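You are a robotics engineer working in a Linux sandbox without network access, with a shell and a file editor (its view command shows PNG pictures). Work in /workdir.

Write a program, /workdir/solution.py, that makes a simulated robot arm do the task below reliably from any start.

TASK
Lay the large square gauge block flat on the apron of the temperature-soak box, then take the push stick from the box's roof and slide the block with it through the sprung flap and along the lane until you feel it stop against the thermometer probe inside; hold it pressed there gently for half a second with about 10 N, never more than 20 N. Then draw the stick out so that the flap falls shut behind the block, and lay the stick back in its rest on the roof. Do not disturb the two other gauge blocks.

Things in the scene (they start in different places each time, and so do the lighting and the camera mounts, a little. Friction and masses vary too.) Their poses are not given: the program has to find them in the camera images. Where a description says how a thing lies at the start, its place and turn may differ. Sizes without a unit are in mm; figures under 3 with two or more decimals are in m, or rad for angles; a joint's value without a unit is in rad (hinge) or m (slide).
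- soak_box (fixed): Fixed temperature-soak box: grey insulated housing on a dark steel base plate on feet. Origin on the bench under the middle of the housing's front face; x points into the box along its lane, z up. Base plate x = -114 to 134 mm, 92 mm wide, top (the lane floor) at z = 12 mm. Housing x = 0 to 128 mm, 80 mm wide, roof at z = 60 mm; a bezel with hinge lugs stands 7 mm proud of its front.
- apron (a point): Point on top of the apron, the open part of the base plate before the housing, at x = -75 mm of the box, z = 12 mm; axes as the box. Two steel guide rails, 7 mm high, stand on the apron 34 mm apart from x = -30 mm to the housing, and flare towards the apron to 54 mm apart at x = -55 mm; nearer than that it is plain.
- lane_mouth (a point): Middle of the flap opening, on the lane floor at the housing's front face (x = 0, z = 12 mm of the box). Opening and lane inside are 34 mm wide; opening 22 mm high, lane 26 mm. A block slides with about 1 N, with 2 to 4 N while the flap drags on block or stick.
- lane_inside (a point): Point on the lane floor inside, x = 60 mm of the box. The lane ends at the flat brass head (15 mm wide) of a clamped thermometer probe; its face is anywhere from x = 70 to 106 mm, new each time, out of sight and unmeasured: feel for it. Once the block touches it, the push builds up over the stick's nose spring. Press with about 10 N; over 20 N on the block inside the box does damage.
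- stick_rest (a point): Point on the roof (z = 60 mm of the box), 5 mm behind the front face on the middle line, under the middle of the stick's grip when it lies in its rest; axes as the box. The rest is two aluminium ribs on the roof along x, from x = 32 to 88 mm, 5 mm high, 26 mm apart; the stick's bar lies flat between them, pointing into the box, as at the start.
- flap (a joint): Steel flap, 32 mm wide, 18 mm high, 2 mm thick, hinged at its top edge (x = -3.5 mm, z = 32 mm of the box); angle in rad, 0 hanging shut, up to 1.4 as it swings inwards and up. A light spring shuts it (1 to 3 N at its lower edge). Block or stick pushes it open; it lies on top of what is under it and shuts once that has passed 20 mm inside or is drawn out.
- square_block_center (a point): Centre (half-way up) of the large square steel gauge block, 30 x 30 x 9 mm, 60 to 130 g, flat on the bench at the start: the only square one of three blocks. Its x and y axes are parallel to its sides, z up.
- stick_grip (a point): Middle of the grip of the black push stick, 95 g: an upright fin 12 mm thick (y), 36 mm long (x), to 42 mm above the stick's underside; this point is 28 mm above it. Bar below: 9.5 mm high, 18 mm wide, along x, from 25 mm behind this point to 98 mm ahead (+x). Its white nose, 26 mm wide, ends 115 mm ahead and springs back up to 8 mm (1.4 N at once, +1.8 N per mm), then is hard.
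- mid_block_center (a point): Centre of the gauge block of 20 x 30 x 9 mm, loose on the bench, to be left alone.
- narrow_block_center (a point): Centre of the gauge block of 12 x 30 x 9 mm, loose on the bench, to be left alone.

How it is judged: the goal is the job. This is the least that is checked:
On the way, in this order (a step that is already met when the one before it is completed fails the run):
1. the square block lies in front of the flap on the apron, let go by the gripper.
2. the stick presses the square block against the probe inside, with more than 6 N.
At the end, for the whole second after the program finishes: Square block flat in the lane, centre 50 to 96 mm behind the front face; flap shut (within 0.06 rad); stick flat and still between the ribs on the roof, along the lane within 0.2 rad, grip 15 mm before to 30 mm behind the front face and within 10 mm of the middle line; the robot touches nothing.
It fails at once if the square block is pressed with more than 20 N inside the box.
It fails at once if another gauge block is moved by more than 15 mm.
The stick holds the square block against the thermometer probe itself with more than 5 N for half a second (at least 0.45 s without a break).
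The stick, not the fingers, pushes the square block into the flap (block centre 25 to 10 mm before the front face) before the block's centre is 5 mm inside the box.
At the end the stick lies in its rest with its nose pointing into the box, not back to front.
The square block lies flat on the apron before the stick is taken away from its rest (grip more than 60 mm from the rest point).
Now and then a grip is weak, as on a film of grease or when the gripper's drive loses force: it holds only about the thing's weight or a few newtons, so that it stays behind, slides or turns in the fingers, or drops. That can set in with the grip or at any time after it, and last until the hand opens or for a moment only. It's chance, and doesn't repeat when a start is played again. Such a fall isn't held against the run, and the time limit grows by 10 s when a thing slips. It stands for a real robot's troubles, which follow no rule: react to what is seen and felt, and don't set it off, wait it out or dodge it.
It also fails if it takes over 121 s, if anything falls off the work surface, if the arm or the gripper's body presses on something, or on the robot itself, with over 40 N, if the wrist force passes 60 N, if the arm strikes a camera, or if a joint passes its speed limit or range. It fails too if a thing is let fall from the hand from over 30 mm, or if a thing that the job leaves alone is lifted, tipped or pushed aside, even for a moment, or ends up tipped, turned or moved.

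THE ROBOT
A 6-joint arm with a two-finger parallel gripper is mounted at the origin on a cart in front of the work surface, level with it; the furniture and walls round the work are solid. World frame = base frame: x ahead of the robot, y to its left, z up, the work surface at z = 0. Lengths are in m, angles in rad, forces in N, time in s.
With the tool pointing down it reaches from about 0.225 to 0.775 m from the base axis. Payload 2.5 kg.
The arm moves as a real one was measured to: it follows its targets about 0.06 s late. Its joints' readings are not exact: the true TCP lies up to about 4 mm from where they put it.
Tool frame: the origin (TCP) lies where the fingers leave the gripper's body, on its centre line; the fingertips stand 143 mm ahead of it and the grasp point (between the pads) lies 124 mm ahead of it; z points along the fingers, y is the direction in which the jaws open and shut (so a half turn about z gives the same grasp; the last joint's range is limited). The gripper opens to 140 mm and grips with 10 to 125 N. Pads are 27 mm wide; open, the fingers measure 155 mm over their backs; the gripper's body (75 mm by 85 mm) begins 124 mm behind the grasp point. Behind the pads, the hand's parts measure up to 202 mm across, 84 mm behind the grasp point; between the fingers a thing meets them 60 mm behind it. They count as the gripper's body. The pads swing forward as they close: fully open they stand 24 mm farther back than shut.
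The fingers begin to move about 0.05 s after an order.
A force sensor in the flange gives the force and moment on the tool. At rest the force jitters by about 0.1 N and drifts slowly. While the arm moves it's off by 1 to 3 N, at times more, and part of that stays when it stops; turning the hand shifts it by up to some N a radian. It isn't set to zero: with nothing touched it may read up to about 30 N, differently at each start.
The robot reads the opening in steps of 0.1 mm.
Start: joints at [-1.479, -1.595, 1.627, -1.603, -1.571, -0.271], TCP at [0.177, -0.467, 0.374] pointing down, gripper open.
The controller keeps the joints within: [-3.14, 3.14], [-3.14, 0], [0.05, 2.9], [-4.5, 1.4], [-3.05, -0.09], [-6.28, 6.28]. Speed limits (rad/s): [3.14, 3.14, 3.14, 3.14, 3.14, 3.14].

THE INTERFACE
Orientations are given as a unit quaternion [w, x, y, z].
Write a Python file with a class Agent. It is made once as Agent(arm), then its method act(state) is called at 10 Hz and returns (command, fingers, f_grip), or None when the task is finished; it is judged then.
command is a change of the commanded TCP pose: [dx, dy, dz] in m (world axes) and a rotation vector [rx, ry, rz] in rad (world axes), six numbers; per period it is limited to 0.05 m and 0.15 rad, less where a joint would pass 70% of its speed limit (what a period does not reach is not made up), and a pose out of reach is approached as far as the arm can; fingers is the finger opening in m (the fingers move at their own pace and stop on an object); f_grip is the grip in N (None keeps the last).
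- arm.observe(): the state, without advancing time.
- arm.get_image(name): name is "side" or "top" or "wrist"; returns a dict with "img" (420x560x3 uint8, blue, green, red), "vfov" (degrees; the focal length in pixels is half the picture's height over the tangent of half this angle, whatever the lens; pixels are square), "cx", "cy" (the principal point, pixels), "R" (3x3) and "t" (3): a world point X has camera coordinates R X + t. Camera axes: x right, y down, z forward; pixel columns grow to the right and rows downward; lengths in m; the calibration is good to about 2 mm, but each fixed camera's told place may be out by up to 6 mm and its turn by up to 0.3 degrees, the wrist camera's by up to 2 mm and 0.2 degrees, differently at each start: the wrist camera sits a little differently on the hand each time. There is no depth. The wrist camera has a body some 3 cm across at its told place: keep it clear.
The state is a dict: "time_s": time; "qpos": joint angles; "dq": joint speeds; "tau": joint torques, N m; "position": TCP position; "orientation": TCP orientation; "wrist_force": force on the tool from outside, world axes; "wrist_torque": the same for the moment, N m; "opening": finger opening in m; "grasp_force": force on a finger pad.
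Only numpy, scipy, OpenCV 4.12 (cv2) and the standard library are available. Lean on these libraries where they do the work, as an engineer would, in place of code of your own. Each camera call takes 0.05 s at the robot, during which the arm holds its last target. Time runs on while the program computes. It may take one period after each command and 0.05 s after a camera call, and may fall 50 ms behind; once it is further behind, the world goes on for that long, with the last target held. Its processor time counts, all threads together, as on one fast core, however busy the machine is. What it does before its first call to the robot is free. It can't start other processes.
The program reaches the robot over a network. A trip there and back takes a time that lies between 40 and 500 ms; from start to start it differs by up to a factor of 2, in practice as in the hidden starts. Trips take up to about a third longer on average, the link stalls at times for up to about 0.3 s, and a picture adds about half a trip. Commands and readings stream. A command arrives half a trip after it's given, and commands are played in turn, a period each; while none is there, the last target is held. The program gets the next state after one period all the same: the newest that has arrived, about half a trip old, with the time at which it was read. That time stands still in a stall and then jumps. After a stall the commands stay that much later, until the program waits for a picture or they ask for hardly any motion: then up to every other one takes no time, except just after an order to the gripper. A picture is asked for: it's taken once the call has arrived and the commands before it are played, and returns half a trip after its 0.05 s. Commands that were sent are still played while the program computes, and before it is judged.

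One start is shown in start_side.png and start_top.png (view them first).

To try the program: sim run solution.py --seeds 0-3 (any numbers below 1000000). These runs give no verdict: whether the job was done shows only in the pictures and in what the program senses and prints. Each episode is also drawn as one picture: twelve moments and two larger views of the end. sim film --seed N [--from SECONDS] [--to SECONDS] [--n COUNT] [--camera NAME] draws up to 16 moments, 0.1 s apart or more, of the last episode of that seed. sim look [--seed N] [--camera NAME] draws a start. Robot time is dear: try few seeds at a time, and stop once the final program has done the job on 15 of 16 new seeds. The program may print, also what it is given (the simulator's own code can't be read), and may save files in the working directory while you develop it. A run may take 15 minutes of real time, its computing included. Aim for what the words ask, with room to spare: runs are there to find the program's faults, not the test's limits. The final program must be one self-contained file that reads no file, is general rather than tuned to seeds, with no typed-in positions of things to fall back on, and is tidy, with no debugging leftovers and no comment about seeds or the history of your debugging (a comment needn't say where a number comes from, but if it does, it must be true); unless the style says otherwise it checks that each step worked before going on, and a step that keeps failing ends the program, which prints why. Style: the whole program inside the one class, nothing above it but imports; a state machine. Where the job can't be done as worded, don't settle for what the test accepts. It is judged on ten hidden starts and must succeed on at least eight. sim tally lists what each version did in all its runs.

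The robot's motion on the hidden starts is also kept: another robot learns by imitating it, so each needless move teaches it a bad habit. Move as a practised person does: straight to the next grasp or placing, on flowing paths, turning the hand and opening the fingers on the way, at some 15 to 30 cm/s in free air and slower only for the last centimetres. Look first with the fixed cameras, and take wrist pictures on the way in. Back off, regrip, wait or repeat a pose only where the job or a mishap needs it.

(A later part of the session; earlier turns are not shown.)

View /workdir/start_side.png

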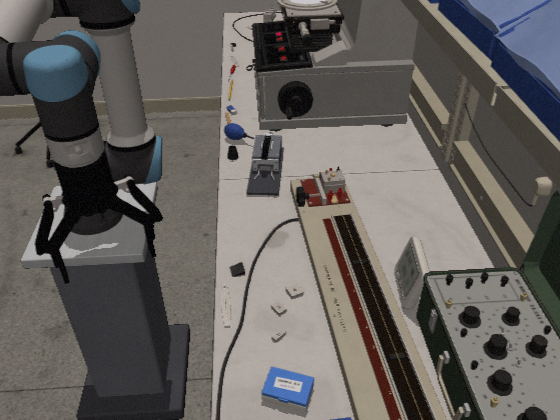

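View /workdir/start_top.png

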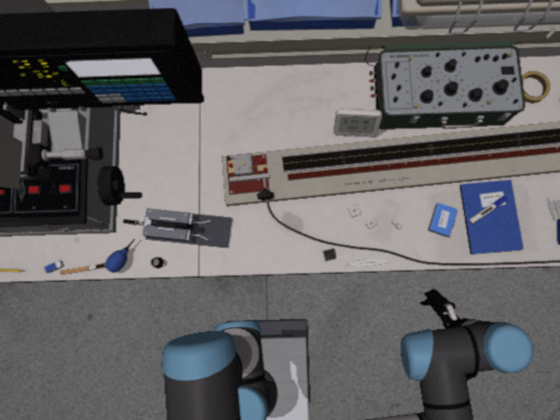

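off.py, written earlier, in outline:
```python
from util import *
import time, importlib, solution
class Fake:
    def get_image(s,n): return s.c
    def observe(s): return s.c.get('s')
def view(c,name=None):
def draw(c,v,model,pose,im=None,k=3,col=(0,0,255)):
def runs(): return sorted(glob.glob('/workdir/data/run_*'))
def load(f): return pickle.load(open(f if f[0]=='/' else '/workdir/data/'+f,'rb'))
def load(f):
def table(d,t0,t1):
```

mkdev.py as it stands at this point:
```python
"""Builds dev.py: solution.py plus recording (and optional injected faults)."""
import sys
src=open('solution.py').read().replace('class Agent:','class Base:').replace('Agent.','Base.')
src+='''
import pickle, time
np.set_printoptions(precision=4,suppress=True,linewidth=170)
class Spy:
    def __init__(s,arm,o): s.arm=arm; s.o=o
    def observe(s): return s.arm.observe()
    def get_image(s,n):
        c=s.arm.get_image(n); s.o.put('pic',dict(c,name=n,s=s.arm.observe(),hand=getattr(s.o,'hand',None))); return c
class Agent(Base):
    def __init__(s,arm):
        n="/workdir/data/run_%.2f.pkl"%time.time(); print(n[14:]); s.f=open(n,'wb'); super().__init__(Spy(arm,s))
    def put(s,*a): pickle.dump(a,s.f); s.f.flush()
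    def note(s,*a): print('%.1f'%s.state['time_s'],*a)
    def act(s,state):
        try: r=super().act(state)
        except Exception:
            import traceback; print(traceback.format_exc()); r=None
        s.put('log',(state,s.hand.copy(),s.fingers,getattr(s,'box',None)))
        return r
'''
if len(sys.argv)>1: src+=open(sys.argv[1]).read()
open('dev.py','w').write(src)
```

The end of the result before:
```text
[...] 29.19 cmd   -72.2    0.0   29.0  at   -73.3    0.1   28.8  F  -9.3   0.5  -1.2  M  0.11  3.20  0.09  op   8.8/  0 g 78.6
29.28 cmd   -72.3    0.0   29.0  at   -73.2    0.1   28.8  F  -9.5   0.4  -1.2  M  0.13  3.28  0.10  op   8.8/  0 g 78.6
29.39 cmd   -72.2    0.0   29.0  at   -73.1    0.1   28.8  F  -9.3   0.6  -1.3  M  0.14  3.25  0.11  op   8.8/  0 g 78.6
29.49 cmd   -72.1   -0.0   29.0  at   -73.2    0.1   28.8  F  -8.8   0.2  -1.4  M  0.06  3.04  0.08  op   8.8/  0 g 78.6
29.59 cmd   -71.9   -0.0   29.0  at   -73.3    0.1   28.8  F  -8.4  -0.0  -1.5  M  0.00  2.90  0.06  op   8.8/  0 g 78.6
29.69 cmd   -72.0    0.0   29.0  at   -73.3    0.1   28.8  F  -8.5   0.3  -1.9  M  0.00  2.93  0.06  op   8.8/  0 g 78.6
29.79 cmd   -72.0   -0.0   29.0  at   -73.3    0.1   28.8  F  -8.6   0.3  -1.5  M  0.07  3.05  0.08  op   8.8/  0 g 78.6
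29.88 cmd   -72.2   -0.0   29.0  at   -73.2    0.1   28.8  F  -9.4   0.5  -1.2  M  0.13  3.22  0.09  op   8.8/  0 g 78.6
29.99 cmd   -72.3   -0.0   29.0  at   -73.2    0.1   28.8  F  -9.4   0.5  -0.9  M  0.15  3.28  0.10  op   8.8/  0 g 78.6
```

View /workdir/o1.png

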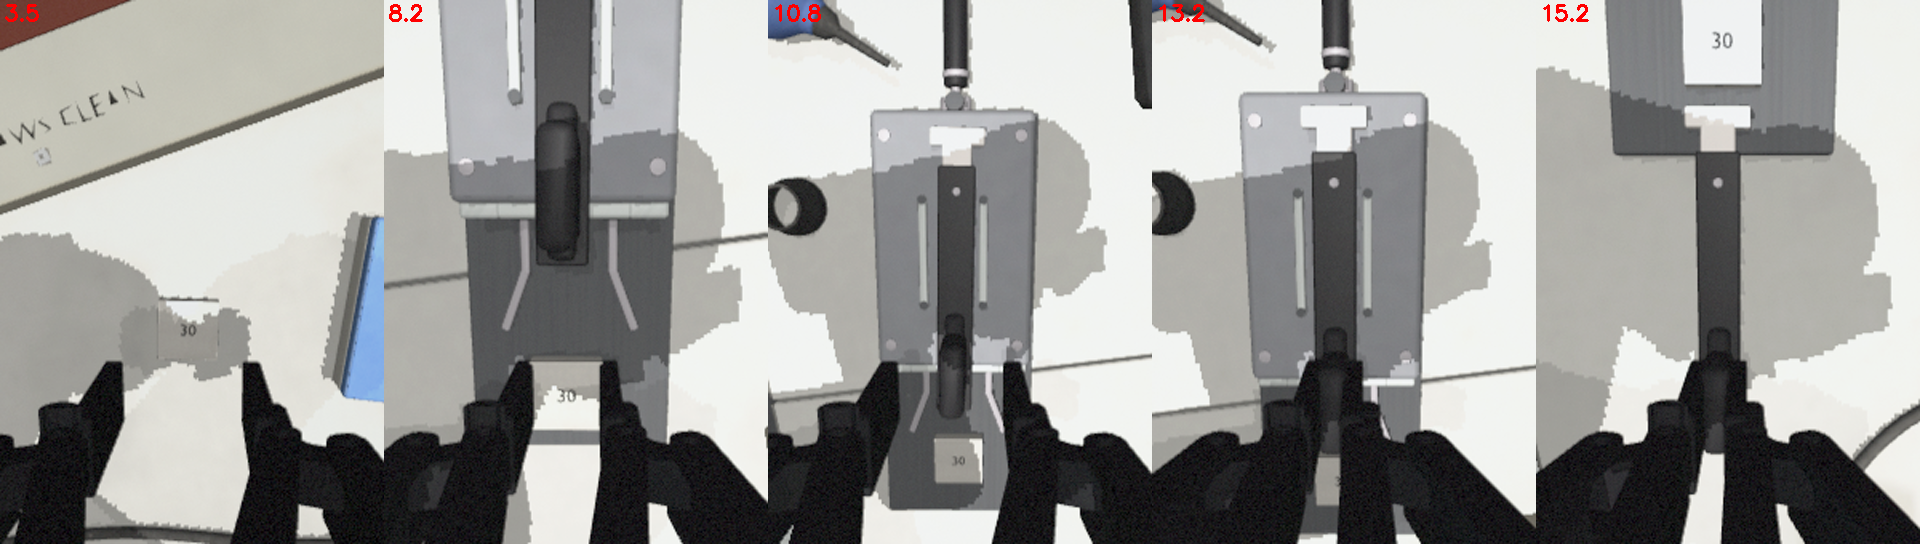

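```bash
cd /workdir; cat > x2.py <<'E'
def pick(self):
    guess = self.candidates[0]; self.fingers = 0.05
    yield from self.move((self.offset(self.grasp_pose(guess), x=-0.01, z=0.05), self.FAST))
    view = self.picture("wrist")
    block, scores = self.match_block(view, guess, 0.02); self.note(block-guess, scores)
    g = self.grasp_pose(block); g[2]=.003
    yield from self.move((self.offset(g, z=0.02), 0.15), (g, self.SLOW))
    yield from self.wait(lambda:False,.5); f=self.state['wrist_force'][2]
    while self.state['wrist_force'][2]-f<2 and self.hand[2]>-.008: yield self.command(self.offset(self.hand,z=-.00015))
    self.note('touch',self.measured_hand()[2]*1e3, self.state['wrist_force'][2]-f)
    over = self.offset(self.box, x=self.APRON_X, z=.036)
    self.fingers=.05
    yield from self.move((self.offset(g, z=0.035), 0.12), (over, self.FAST)); self.picture('wrist')
    self.fingers=.044
    h=self.offset(self.box, x=.005, z=.118)
    yield from self.move((self.offset(h, x=-0.07), self.FAST), (h, self.FAST)); self.picture('wrist')
Agent.pick_block=pick
E
python3 mkdev.py x2.py; sim run dev.py --seeds 12-17 | grep -v "array\|survey\|drawn"
```

```text
seed 12: ran (13.98 s, 0.82 s of it while the program computed)
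  peaks (forces smoothed over 0.04 s; joint_speed as a share of its limit): {'wrist_N': 9.71, 'joint_speed': 0.28}
  printed:
    run_1799222209.05.pkl
    1.0 pick
    4.1 [ 0.0081 -0.001   0.     -1.597   0.      0.    ] [0.7947 0.6749 0.6835]
    8.2 touch -0.17863449539137766 2.6561388383613553
seed 13: ran (14.49 s, 0.88 s of it while the program computed)
  peaks (forces smoothed over 0.04 s; joint_speed as a share of its limit): {'wrist_N': 14.44, 'joint_speed': 0.26}
  printed:
    run_1799222209.05.pkl
    1.0 pick
    4.2 [ 0.0041 -0.0025  0.     -1.6057  0.      0.    ] [0.797  0.5706 0.6274]
    8.5 touch -0.3159529861923027 2.4977291421653716
seed 14: ran (13.14 s, 0.8 s of it while the program computed)
  peaks (forces smoothed over 0.04 s; joint_speed as a share of its limit): {'wrist_N': 8.06, 'joint_speed': 0.21}
  printed:
    run_1799222209.05.pkl
    0.9 pick
    3.5 [ 0.0017  0.0043  0.     -1.6668  0.      0.    ] [0.9817 0.6855 0.6545]
    7.5 touch -0.061201616585460084 2.170132372980752
seed 15: ran (12.89 s, 0.92 s of it while the program computed)
  peaks (forces smoothed over 0.04 s; joint_speed as a share of its limit): {'wrist_N': 8.31, 'joint_speed': 0.29}
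  printed:
    run_1799222209.06.pkl
    0.8 pick
    3.7 [ 0.003   0.0024  0.     -1.5184  0.      0.    ] [0.8045 0.711  0.7588]
    7.7 touch -0.07742896199097737 3.412561642375631
seed 16: ran (13.1 s, 0.69 s of it while the program computed)
  peaks (forces smoothed over 0.04 s; joint_speed as a share of its limit): {'wrist_N': 8.41, 'joint_speed': 0.26}
  printed:
    run_1799222219.95.pkl
    0.8 pick
    3.5 [-0.0012  0.0071  0.     -1.6057  0.      0.    ] [0.714  0.5063 0.5882]
    7.5 touch 0.005862492439612232 3.2098270975777607
seed 17: ran (13.98 s, 0.76 s of it while the program computed)
  peaks (forces smoothed over 0.04 s; joint_speed as a share of its limit): {'wrist_N': 12.46, 'joint_speed': 0.28}
  printed:
    run_1799222220.12.pkl
    1.0 pick
    3.8 [ 0.0088  0.0073  0.     -1.6057  0.      0.    ] [0.801  0.6234 0.6201]
    8.0 touch -0.16348718687786423 4.0115374821640835
6 run
```

```bash
cd /workdir; sed -i 's|run_%.2f.pkl"%time.time()|run_%.4f.pkl"%time.time()|' mkdev.py; rm data/run_1799222209.05.pkl; cat > t4.py <<'E'
from off import *
parts=dict(end=[(-114, 0, 12), (-114, 44, 12)],side=[ (-112, 46, 12), (-12, 46, 12)],
 rin=[(-30, 17, 19),(-12, 17, 19)],fin=[(-54, 26.6, 19),(-31, 17.4, 19)],fout=[(-29.5, 20, 19),(-53, 29.4, 19)],rout=[(-12,20,19),(-29,20,19)],
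 ribi=[(36, 13, 65), (84, 13, 65)],ribo=[(84, 16, 65), (36, 16, 65)],roof=[(6, 40, 57), (122, 40, 57)],back=[(128, 35, 57), (128, 12, 57)],bez=[(-7,12,46),(-7,38,46)][::-1])
core=A.outline(*[parts[k] for k in('end','side','rin','fin','fout','rout','ribi','ribo')])
for f in runs():
    d=load(f); W=[c for c in d['pic'] if c['name']=='wrist']; box=d['log'][-1][3].copy(); box[2]=0
    v=view(W[0]); h=W[0]['s']['opening']*500; v['clear'][:]=1
    fm=A.outline([(-10,h,0),(12.5,h,0)],[(13.5,h+1,0),(13.5,h+6,0)],step=1)
    g=A.offset(v['hand'],z=.024*(h/70)**2); p,q=A.fit(v,fm,g,(.003,.003,0,0,0,0)); print('fingers',A.relative(g,p)[:2]*1e3,q)
    for c in W[1:3]:
        v=view(c); b,q=A.fit(v,core,box,(.01,.01,.002,.05,0,0)); b0,q0=A.fit(v,core,box,(.01,.01,0,.05,0,0))
        out=[]
        for k,l in parts.items():
            m=A.outline(l); px,n=A.project_model(v,m,b0); al=np.arange(-4,4.1,.25); sp=px[:,None]+n[:,None]*al[:,None]
            r=A.sample(v['grey'],sp+.75*n[:,None])-A.sample(v['grey'],sp-.75*n[:,None]); ok=(A.sample(v['clear'],sp).min(1)>.99)&(r.max(1)>8)
            r=np.maximum(r-.5*r.max(1,keepdims=True),0)+1e-9; e=r@al/r.sum(1); N=len(e)//2
            out.append('%s %.1f/%.1f'%(k,*[np.median(e[s][ok[s]]) if ok[s].any() else np.nan for s in(slice(0,N),slice(N,None))]))
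        print(b[:4],b0[:4],'%.2f'%q0,' '.join(out))
E
python3 t4.py
```

```text
fingers [-0.1455  4.8263] 0.2037037037037037
[0.4615 0.1795 0.0019 1.4342] [0.4614 0.18   0.     1.4368] 0.74 end 1.7/1.8 side -0.2/0.0 rin 0.4/0.6 fin 0.0/-0.2 fout -0.7/-0.3 rout -1.0/-1.2 ribi 0.2/-0.9 ribo -1.0/-1.6 roof 0.2/0.9 back nan/nan bez 0.4/-0.1
[0.4617 0.1835 0.008  1.4351] [0.4602 0.179  0.     1.4337] 0.80 end -0.0/0.2 side nan/nan rin -0.2/0.6 fin -0.0/0.8 fout -0.6/nan rout -0.4/nan ribi 0.0/-1.0 ribo -0.3/-1.4 roof -0.1/2.5 back 0.4/1.1 bez -0.4/-0.4
fingers [-2.1116  4.2286] 0.3148148148148148
[0.4614 0.1795 0.0018 1.4346] [0.4614 0.18   0.     1.4368] 0.76 end 1.7/1.8 side -0.1/0.0 rin 0.4/0.7 fin 0.1/-0.3 fout -0.7/-0.3 rout -1.0/-1.3 ribi 0.2/-1.0 ribo -1.0/-1.6 roof 0.2/0.9 back nan/nan bez 0.3/-0.1
[0.4617 0.1835 0.008  1.4351] [0.4602 0.179  0.     1.4339] 0.80 end -0.0/0.2 side nan/nan rin -0.2/0.6 fin -0.0/0.8 fout -0.6/nan rout -0.4/nan ribi 0.1/-1.0 ribo -0.3/-1.4 roof -0.1/2.5 back 0.4/1.1 bez -0.5/-0.4
fingers [ 1.9827 -8.3468] 0.14814814814814814
[0.4642 0.0759 0.0053 1.3769] [0.4634 0.0738 0.     1.3828] 0.61 end 0.2/0.4 side 0.5/0.5 rin 0.5/0.8 fin 1.0/0.7 fout -2.0/-1.6 rout -1.2/-1.4 ribi 0.0/1.9 ribo -0.7/-2.3 roof 0.5/1.8 back nan/nan bez 3.7/3.4
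[0.4647 0.0795 0.0111 1.3802] [0.4625 0.0731 0.     1.3654] 0.78 end 0.2/-0.2 side nan/nan rin -0.1/nan fin -0.1/nan fout -0.3/nan rout -0.0/nan ribi -0.3/0.3 ribo -1.3/-0.6 roof 1.0/1.5 back 2.7/3.6 bez 0.5/0.9
fingers [-7.3633 -1.8619] 0.2222222222222222
[0.4748 0.1743 0.0035 1.4487] [0.4749 0.1748 0.     1.446 ] 0.65 end 2.6/2.5 side 0.4/0.4 rin 1.1/0.6 fin 0.0/-0.2 fout -1.1/-0.5 rout -1.6/-1.2 ribi -0.2/0.1 ribo -2.4/-0.6 roof 2.0/0.4 back nan/nan bez 0.7/1.0
[0.4752 0.1783 0.0101 1.4534] [0.4737 0.1726 0.     1.4397] 0.80 end 0.2/-0.1 side nan/1.3 rin -0.3/nan fin -0.0/nan fout -0.6/nan rout -0.7/nan ribi -0.2/0.2 ribo -1.4/-0.2 roof 1.4/1.4 back 2.3/3.0 bez 0.3/1.0
fingers [-7.1375 -4.3182] 0.2962962962962963
[0.4449 0.1073 0.0043 1.4536] [0.4451 0.1075 0.     1.4496] 0.68 end 2.8/2.7 side 0.4/0.5 rin 0.7/0.6 fin -0.0/-0.2 fout -0.6/-0.7 rout -1.5/-1.4 ribi 1.5/0.1 ribo -2.4/-0.7 roof 1.9/0.7 back nan/nan bez 0.1/0.1
[0.4452 0.1113 0.0102 1.4567] [0.4438 0.1052 0.     1.4427] 0.78 end 0.0/0.0 side nan/nan rin -0.2/nan fin -0.2/nan fout -0.3/nan rout -0.2/nan ribi -2.6/0.2 ribo -1.2/-0.4 roof 1.7/0.9 back 2.3/3.0 bez 0.2/nan
```

```bash
cd /workdir; cat > t5.py <<'E'
from off import *
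from scipy.optimize import least_squares
exec(open('t4.py').read().split('core=')[0].split('\n',1)[1])
keys=['end','side','rin','fin','fout','rout','ribi','ribo','roof','back']
M=A.outline(*[parts[k] for k in keys])
def pr(v,P,fs,k1):
    c=P@v['R'].T+v['t']; n=c[:,:2]/c[:,2:]; n=n*(1+k1*(n*n).sum(1,keepdims=True))*fs
    return n*v['K'][0,0]+v['K'][:2,2]
S=[]
for f in runs()[1:]:
    d=load(f); S.append(([c for c in d['pic'] if c['name']=='wrist'][1:3],d['log'][-1][3]))
for f in sorted(glob.glob('data/ex_*')):
    log,pics=pickle.load(open(f,'rb')); S.append(([pics[5],pics[8]],A.find_box(view(pics[0]))))
for W,box in S:
    V=[view(c) for c in W]; b,_=A.fit(V[0],M,box,(.01,.01,.002,.05,0,0)); x=np.r_[b[:4],1,0]
    for it in range(5):
        E=[]
        for v in V:
            b=np.r_[x[:4],0,0]; n=A.project_model(v,M,b)[1]; px=pr(v,A.rotation(b).apply(M[0])+b[:3],*x[4:]); rr=5 if it<2 else 2
            al=np.arange(-rr,rr+.1,.25); sp=px[:,None]+n[:,None]*al[:,None]
            r=A.sample(v['grey'],sp+.75*n[:,None])-A.sample(v['grey'],sp-.75*n[:,None]); ok=(A.sample(v['clear'],sp).min(1)>.99)&(r.max(1)>8)
            r=np.maximum(r-.5*r.max(1,keepdims=True),0)+1e-9; E.append((px+n*(r@al/r.sum(1))[:,None],n,ok))
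        def res(x):
            b=np.r_[x[:4],0,0]; P=A.rotation(b).apply(M[0])+b[:3]
            return np.concatenate([((pr(v,P,*x[4:])-e)*n).sum(1)[ok] for v,(e,n,ok) in zip(V,E)])
        R=least_squares(res,x,loss='cauchy',f_scale=.5,x_scale=[.001,.001,.001,.01,.01,.03]); x=R.x
    print(x,np.median(abs(R.fun)))
# straightness of a long edge
log,pics=pickle.load(open(sorted(glob.glob('data/ex_*'))[0],'rb')); g=pics[3]['img'].astype(float).mean(2)
xs=np.arange(5,555,10); ys=[]
for x in xs:
    y0=int(120-x*40/560); c=g[y0-9:y0+9,x-2:x+3].mean(1); w=np.maximum(min(c[0],c[-1])-c-15,0); ys.append(y0-9+w@np.arange(18)/w.sum())
print(np.polyfit((xs-280)/280,ys,2))
E
python3 t5.py
```

```text
[ 0.4615  0.1805  0.0052  1.4359  0.9974 -0.0661] 0.5594946948317057
[ 0.4639  0.0756  0.0033  1.3768  1.0103 -0.0374] 0.3933243597051667
[ 0.4747  0.1753  0.0071  1.4499  0.9943 -0.0562] 0.4588822168171741
[ 0.4449  0.108   0.0076  1.4541  0.9913 -0.0542] 0.4452579368643758
[ 0.4618  0.1811  0.0089  1.4363  0.984  -0.0734] 0.5285782234467655
[ 0.4552  0.0873  0.0066  1.3869  0.9855 -0.0496] 0.35264933399019643
[ -0.0017 -19.123  101.2535]
```

```bash
cd /workdir; cat > t6.py <<'E'
from off import *
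from scipy.optimize import least_squares
def parts(m):
    ri,ro,fi,fo,bi,bo,rz,bz,kz=m
    return dict(end=[(-114, 0, 12), (-114, 44, 12)],side=[ (-112, 46, 12), (-12, 46, 12)],
 rin=[(-30, ri, 19),(-14, ri, 19)],fin=[(-54, 26.6+fi, 19),(-31, 17.4+fi, 19)],fout=[(-31, 17.4+fo, 19),(-52, 25.8+fo, 19)],rout=[(-14,ro,19),(-29,ro,19)],
 ribi=[(36, bi, 65), (84, bi, 65)],ribo=[(84, bo, 65), (36, bo, 65)],roof=[(6, 40, rz), (122, 40, rz)],back=[(128, 35, kz), (128, 12, kz)],bez=[(-7,14,bz),(-7,38,bz)][::-1])
mod=lambda m:A.outline(*parts(m).values())
m0=np.array([17.2,20.6,0,3.6,13,16.6,59,46,59.])
S=[]
for f in runs()[1:]:
    d=load(f); S.append(([c for c in d['pic'] if c['name']=='wrist'][1:3],d['log'][-1][3]))
for f in sorted(glob.glob('data/ex_*')):
    log,pics=pickle.load(open(f,'rb')); S.append(([pics[5],pics[8]],A.find_box(view(pics[0]))))
VS=[[view(c) for c in W] for W,_ in S]
x=np.r_[m0,np.concatenate([A.fit(V[0],mod(m0),b,(.01,.01,.002,.05,0,0))[0][:4] for V,(_,b) in zip(VS,S)])]
for it in range(4):
    E=[]; M=mod(x[:9])
    for k,V in enumerate(VS):
      for v in V:
        px,n=A.project_model(v,M,np.r_[x[9+4*k:13+4*k],0,0]); rr=3 if it<2 else 2
        al=np.arange(-rr,rr+.1,.25); sp=px[:,None]+n[:,None]*al[:,None]
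        r=A.sample(v['grey'],sp+.75*n[:,None])-A.sample(v['grey'],sp-.75*n[:,None]); ok=(A.sample(v['clear'],sp).min(1)>.99)&(r.max(1)>8)
        r=np.maximum(r-.5*r.max(1,keepdims=True),0)+1e-9; E.append((k,v,px+n*(r@al/r.sum(1))[:,None],n,ok))
    def res(x,raw=False):
        M=mod(x[:9]); L=[(((A.project_model(v,M,np.r_[x[9+4*k:13+4*k],0,0])[0]-e)*n).sum(1),ok) for k,v,e,n,ok in E]
        return L if raw else np.concatenate([a[ok] for a,ok in L])
    R=least_squares(res,x,loss='cauchy',f_scale=.5,x_scale='jac'); x=R.x
print(x[:9],np.median(abs(R.fun))); print(x[9:].reshape(-1,4))
lab=np.tile(np.concatenate([[k]*(A.outline(l).shape[1]//2) for k,l in parts(x[:9]).items()]),2)
for a,ok in res(x,True): print(' '.join('%s %4.1f'%(k,np.median(a[ok&(lab==k)]) if (ok&(lab==k)).any() else 0) for k in parts(m0)))
for f in runs()[1:]:
    d=load(f); W=[c for c in d['pic'] if c['name']=='wrist']
    for c in W[:3]:
        v=view(c); h=c['s']['opening']*500; v['clear'][:]=1
        fm=A.outline([(12.5,h,0),(-10,h,0)],[(13.5,h+5,0),(13.5,h+1,0)],step=1)
        g=A.offset(v['hand'],z=.024*(h/70)**2-.0014); p,q=A.fit(v,fm,g,(.003,.003,0,0,0,0)); print('fingers',h,A.relative(g,p)[:2]*1e3,q)
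E
python3 t6.py
```

```text
[17.2982 20.6782 -0.0277  3.6623 13.2196 16.4885 58.1519 48.3762 50.6514] 0.3712114735765606
[[0.4614 0.18   0.0017 1.436 ]
 [0.4639 0.0755 0.0038 1.378 ]
 [0.4747 0.1749 0.0037 1.4511]
 [0.4448 0.1075 0.0037 1.4551]
 [0.4616 0.1798 0.002  1.4354]
 [0.4551 0.0865 0.0009 1.3881]]
end -0.8 side  0.4 rin  0.1 fin  0.2 fout -0.1 rout -0.1 ribi  0.2 ribo  0.1 roof  0.4 back  0.0 bez -0.4
end -0.0 side  0.0 rin  0.2 fin -0.7 fout  0.9 rout  0.7 ribi -0.2 ribo  0.0 roof -0.7 back -0.0 bez  0.3
end -0.3 side  0.5 rin  0.1 fin  0.0 fout  0.1 rout -0.1 ribi  0.1 ribo -0.0 roof  0.6 back  0.0 bez -1.3
end -0.2 side  0.0 rin -0.5 fin -0.7 fout  0.6 rout  0.2 ribi -0.1 ribo -0.1 roof -0.3 back -0.1 bez  0.0
end -0.6 side  0.5 rin -0.1 fin  0.3 fout -0.1 rout -0.0 ribi  0.1 ribo -0.3 roof  0.6 back  0.0 bez -0.7
end -0.1 side  0.3 rin  0.3 fin -0.5 fout  0.5 rout  0.6 ribi -0.1 ribo -0.0 roof -0.6 back -0.1 bez -0.2
end -0.6 side  0.4 rin  0.0 fin  0.2 fout -0.2 rout -0.0 ribi -0.0 ribo  0.1 roof  0.4 back  0.0 bez -0.5
end  0.0 side -0.4 rin -0.3 fin -0.5 fout  0.5 rout  0.3 ribi -0.2 ribo -0.1 roof -0.3 back -0.0 bez  0.0
end -0.5 side  0.5 rin  0.1 fin  0.2 fout -0.2 rout -0.1 ribi  0.3 ribo  0.1 roof  0.2 back  0.0 bez -0.5
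end -0.0 side -0.7 rin -0.5 fin -0.8 fout  0.9 rout  0.6 ribi -0.2 ribo -0.0 roof -0.6 back  0.1 bez -0.0
end -0.7 side  0.4 rin  0.0 fin -0.1 fout -0.1 rout -0.3 ribi -0.0 ribo  0.1 roof  0.3 back  0.0 bez -0.6
end -0.1 side  0.0 rin -0.2 fin -0.6 fout  0.6 rout  0.6 ribi  0.2 ribo  0.1 roof -0.2 back  0.0 bez  0.0
fingers 25.023 [ 0.4891 -0.1506] 1.0
fingers 13.623000000000001 [0.2848 0.2442] 0.5576923076923077
fingers 22.002000000000002 [ 0.2691 -0.2356] 0.9807692307692307
fingers 25.023 [-1.6344  2.1375] 1.0
fingers 25.023 [-1.465   2.2863] 1.0
fingers 22.002000000000002 [-1.7467  2.2974] 0.9807692307692307
fingers 25.023 [-2.8317  0.531 ] 1.0
fingers 25.023 [-2.682   0.5467] 1.0
fingers 22.002000000000002 [-2.6274  0.7382] 0.9423076923076923
fingers 25.023 [-0.6331  0.3777] 1.0
fingers 25.023 [-0.2133  0.4825] 1.0
fingers 22.002000000000002 [-0.5356  0.7557] 1.0
```

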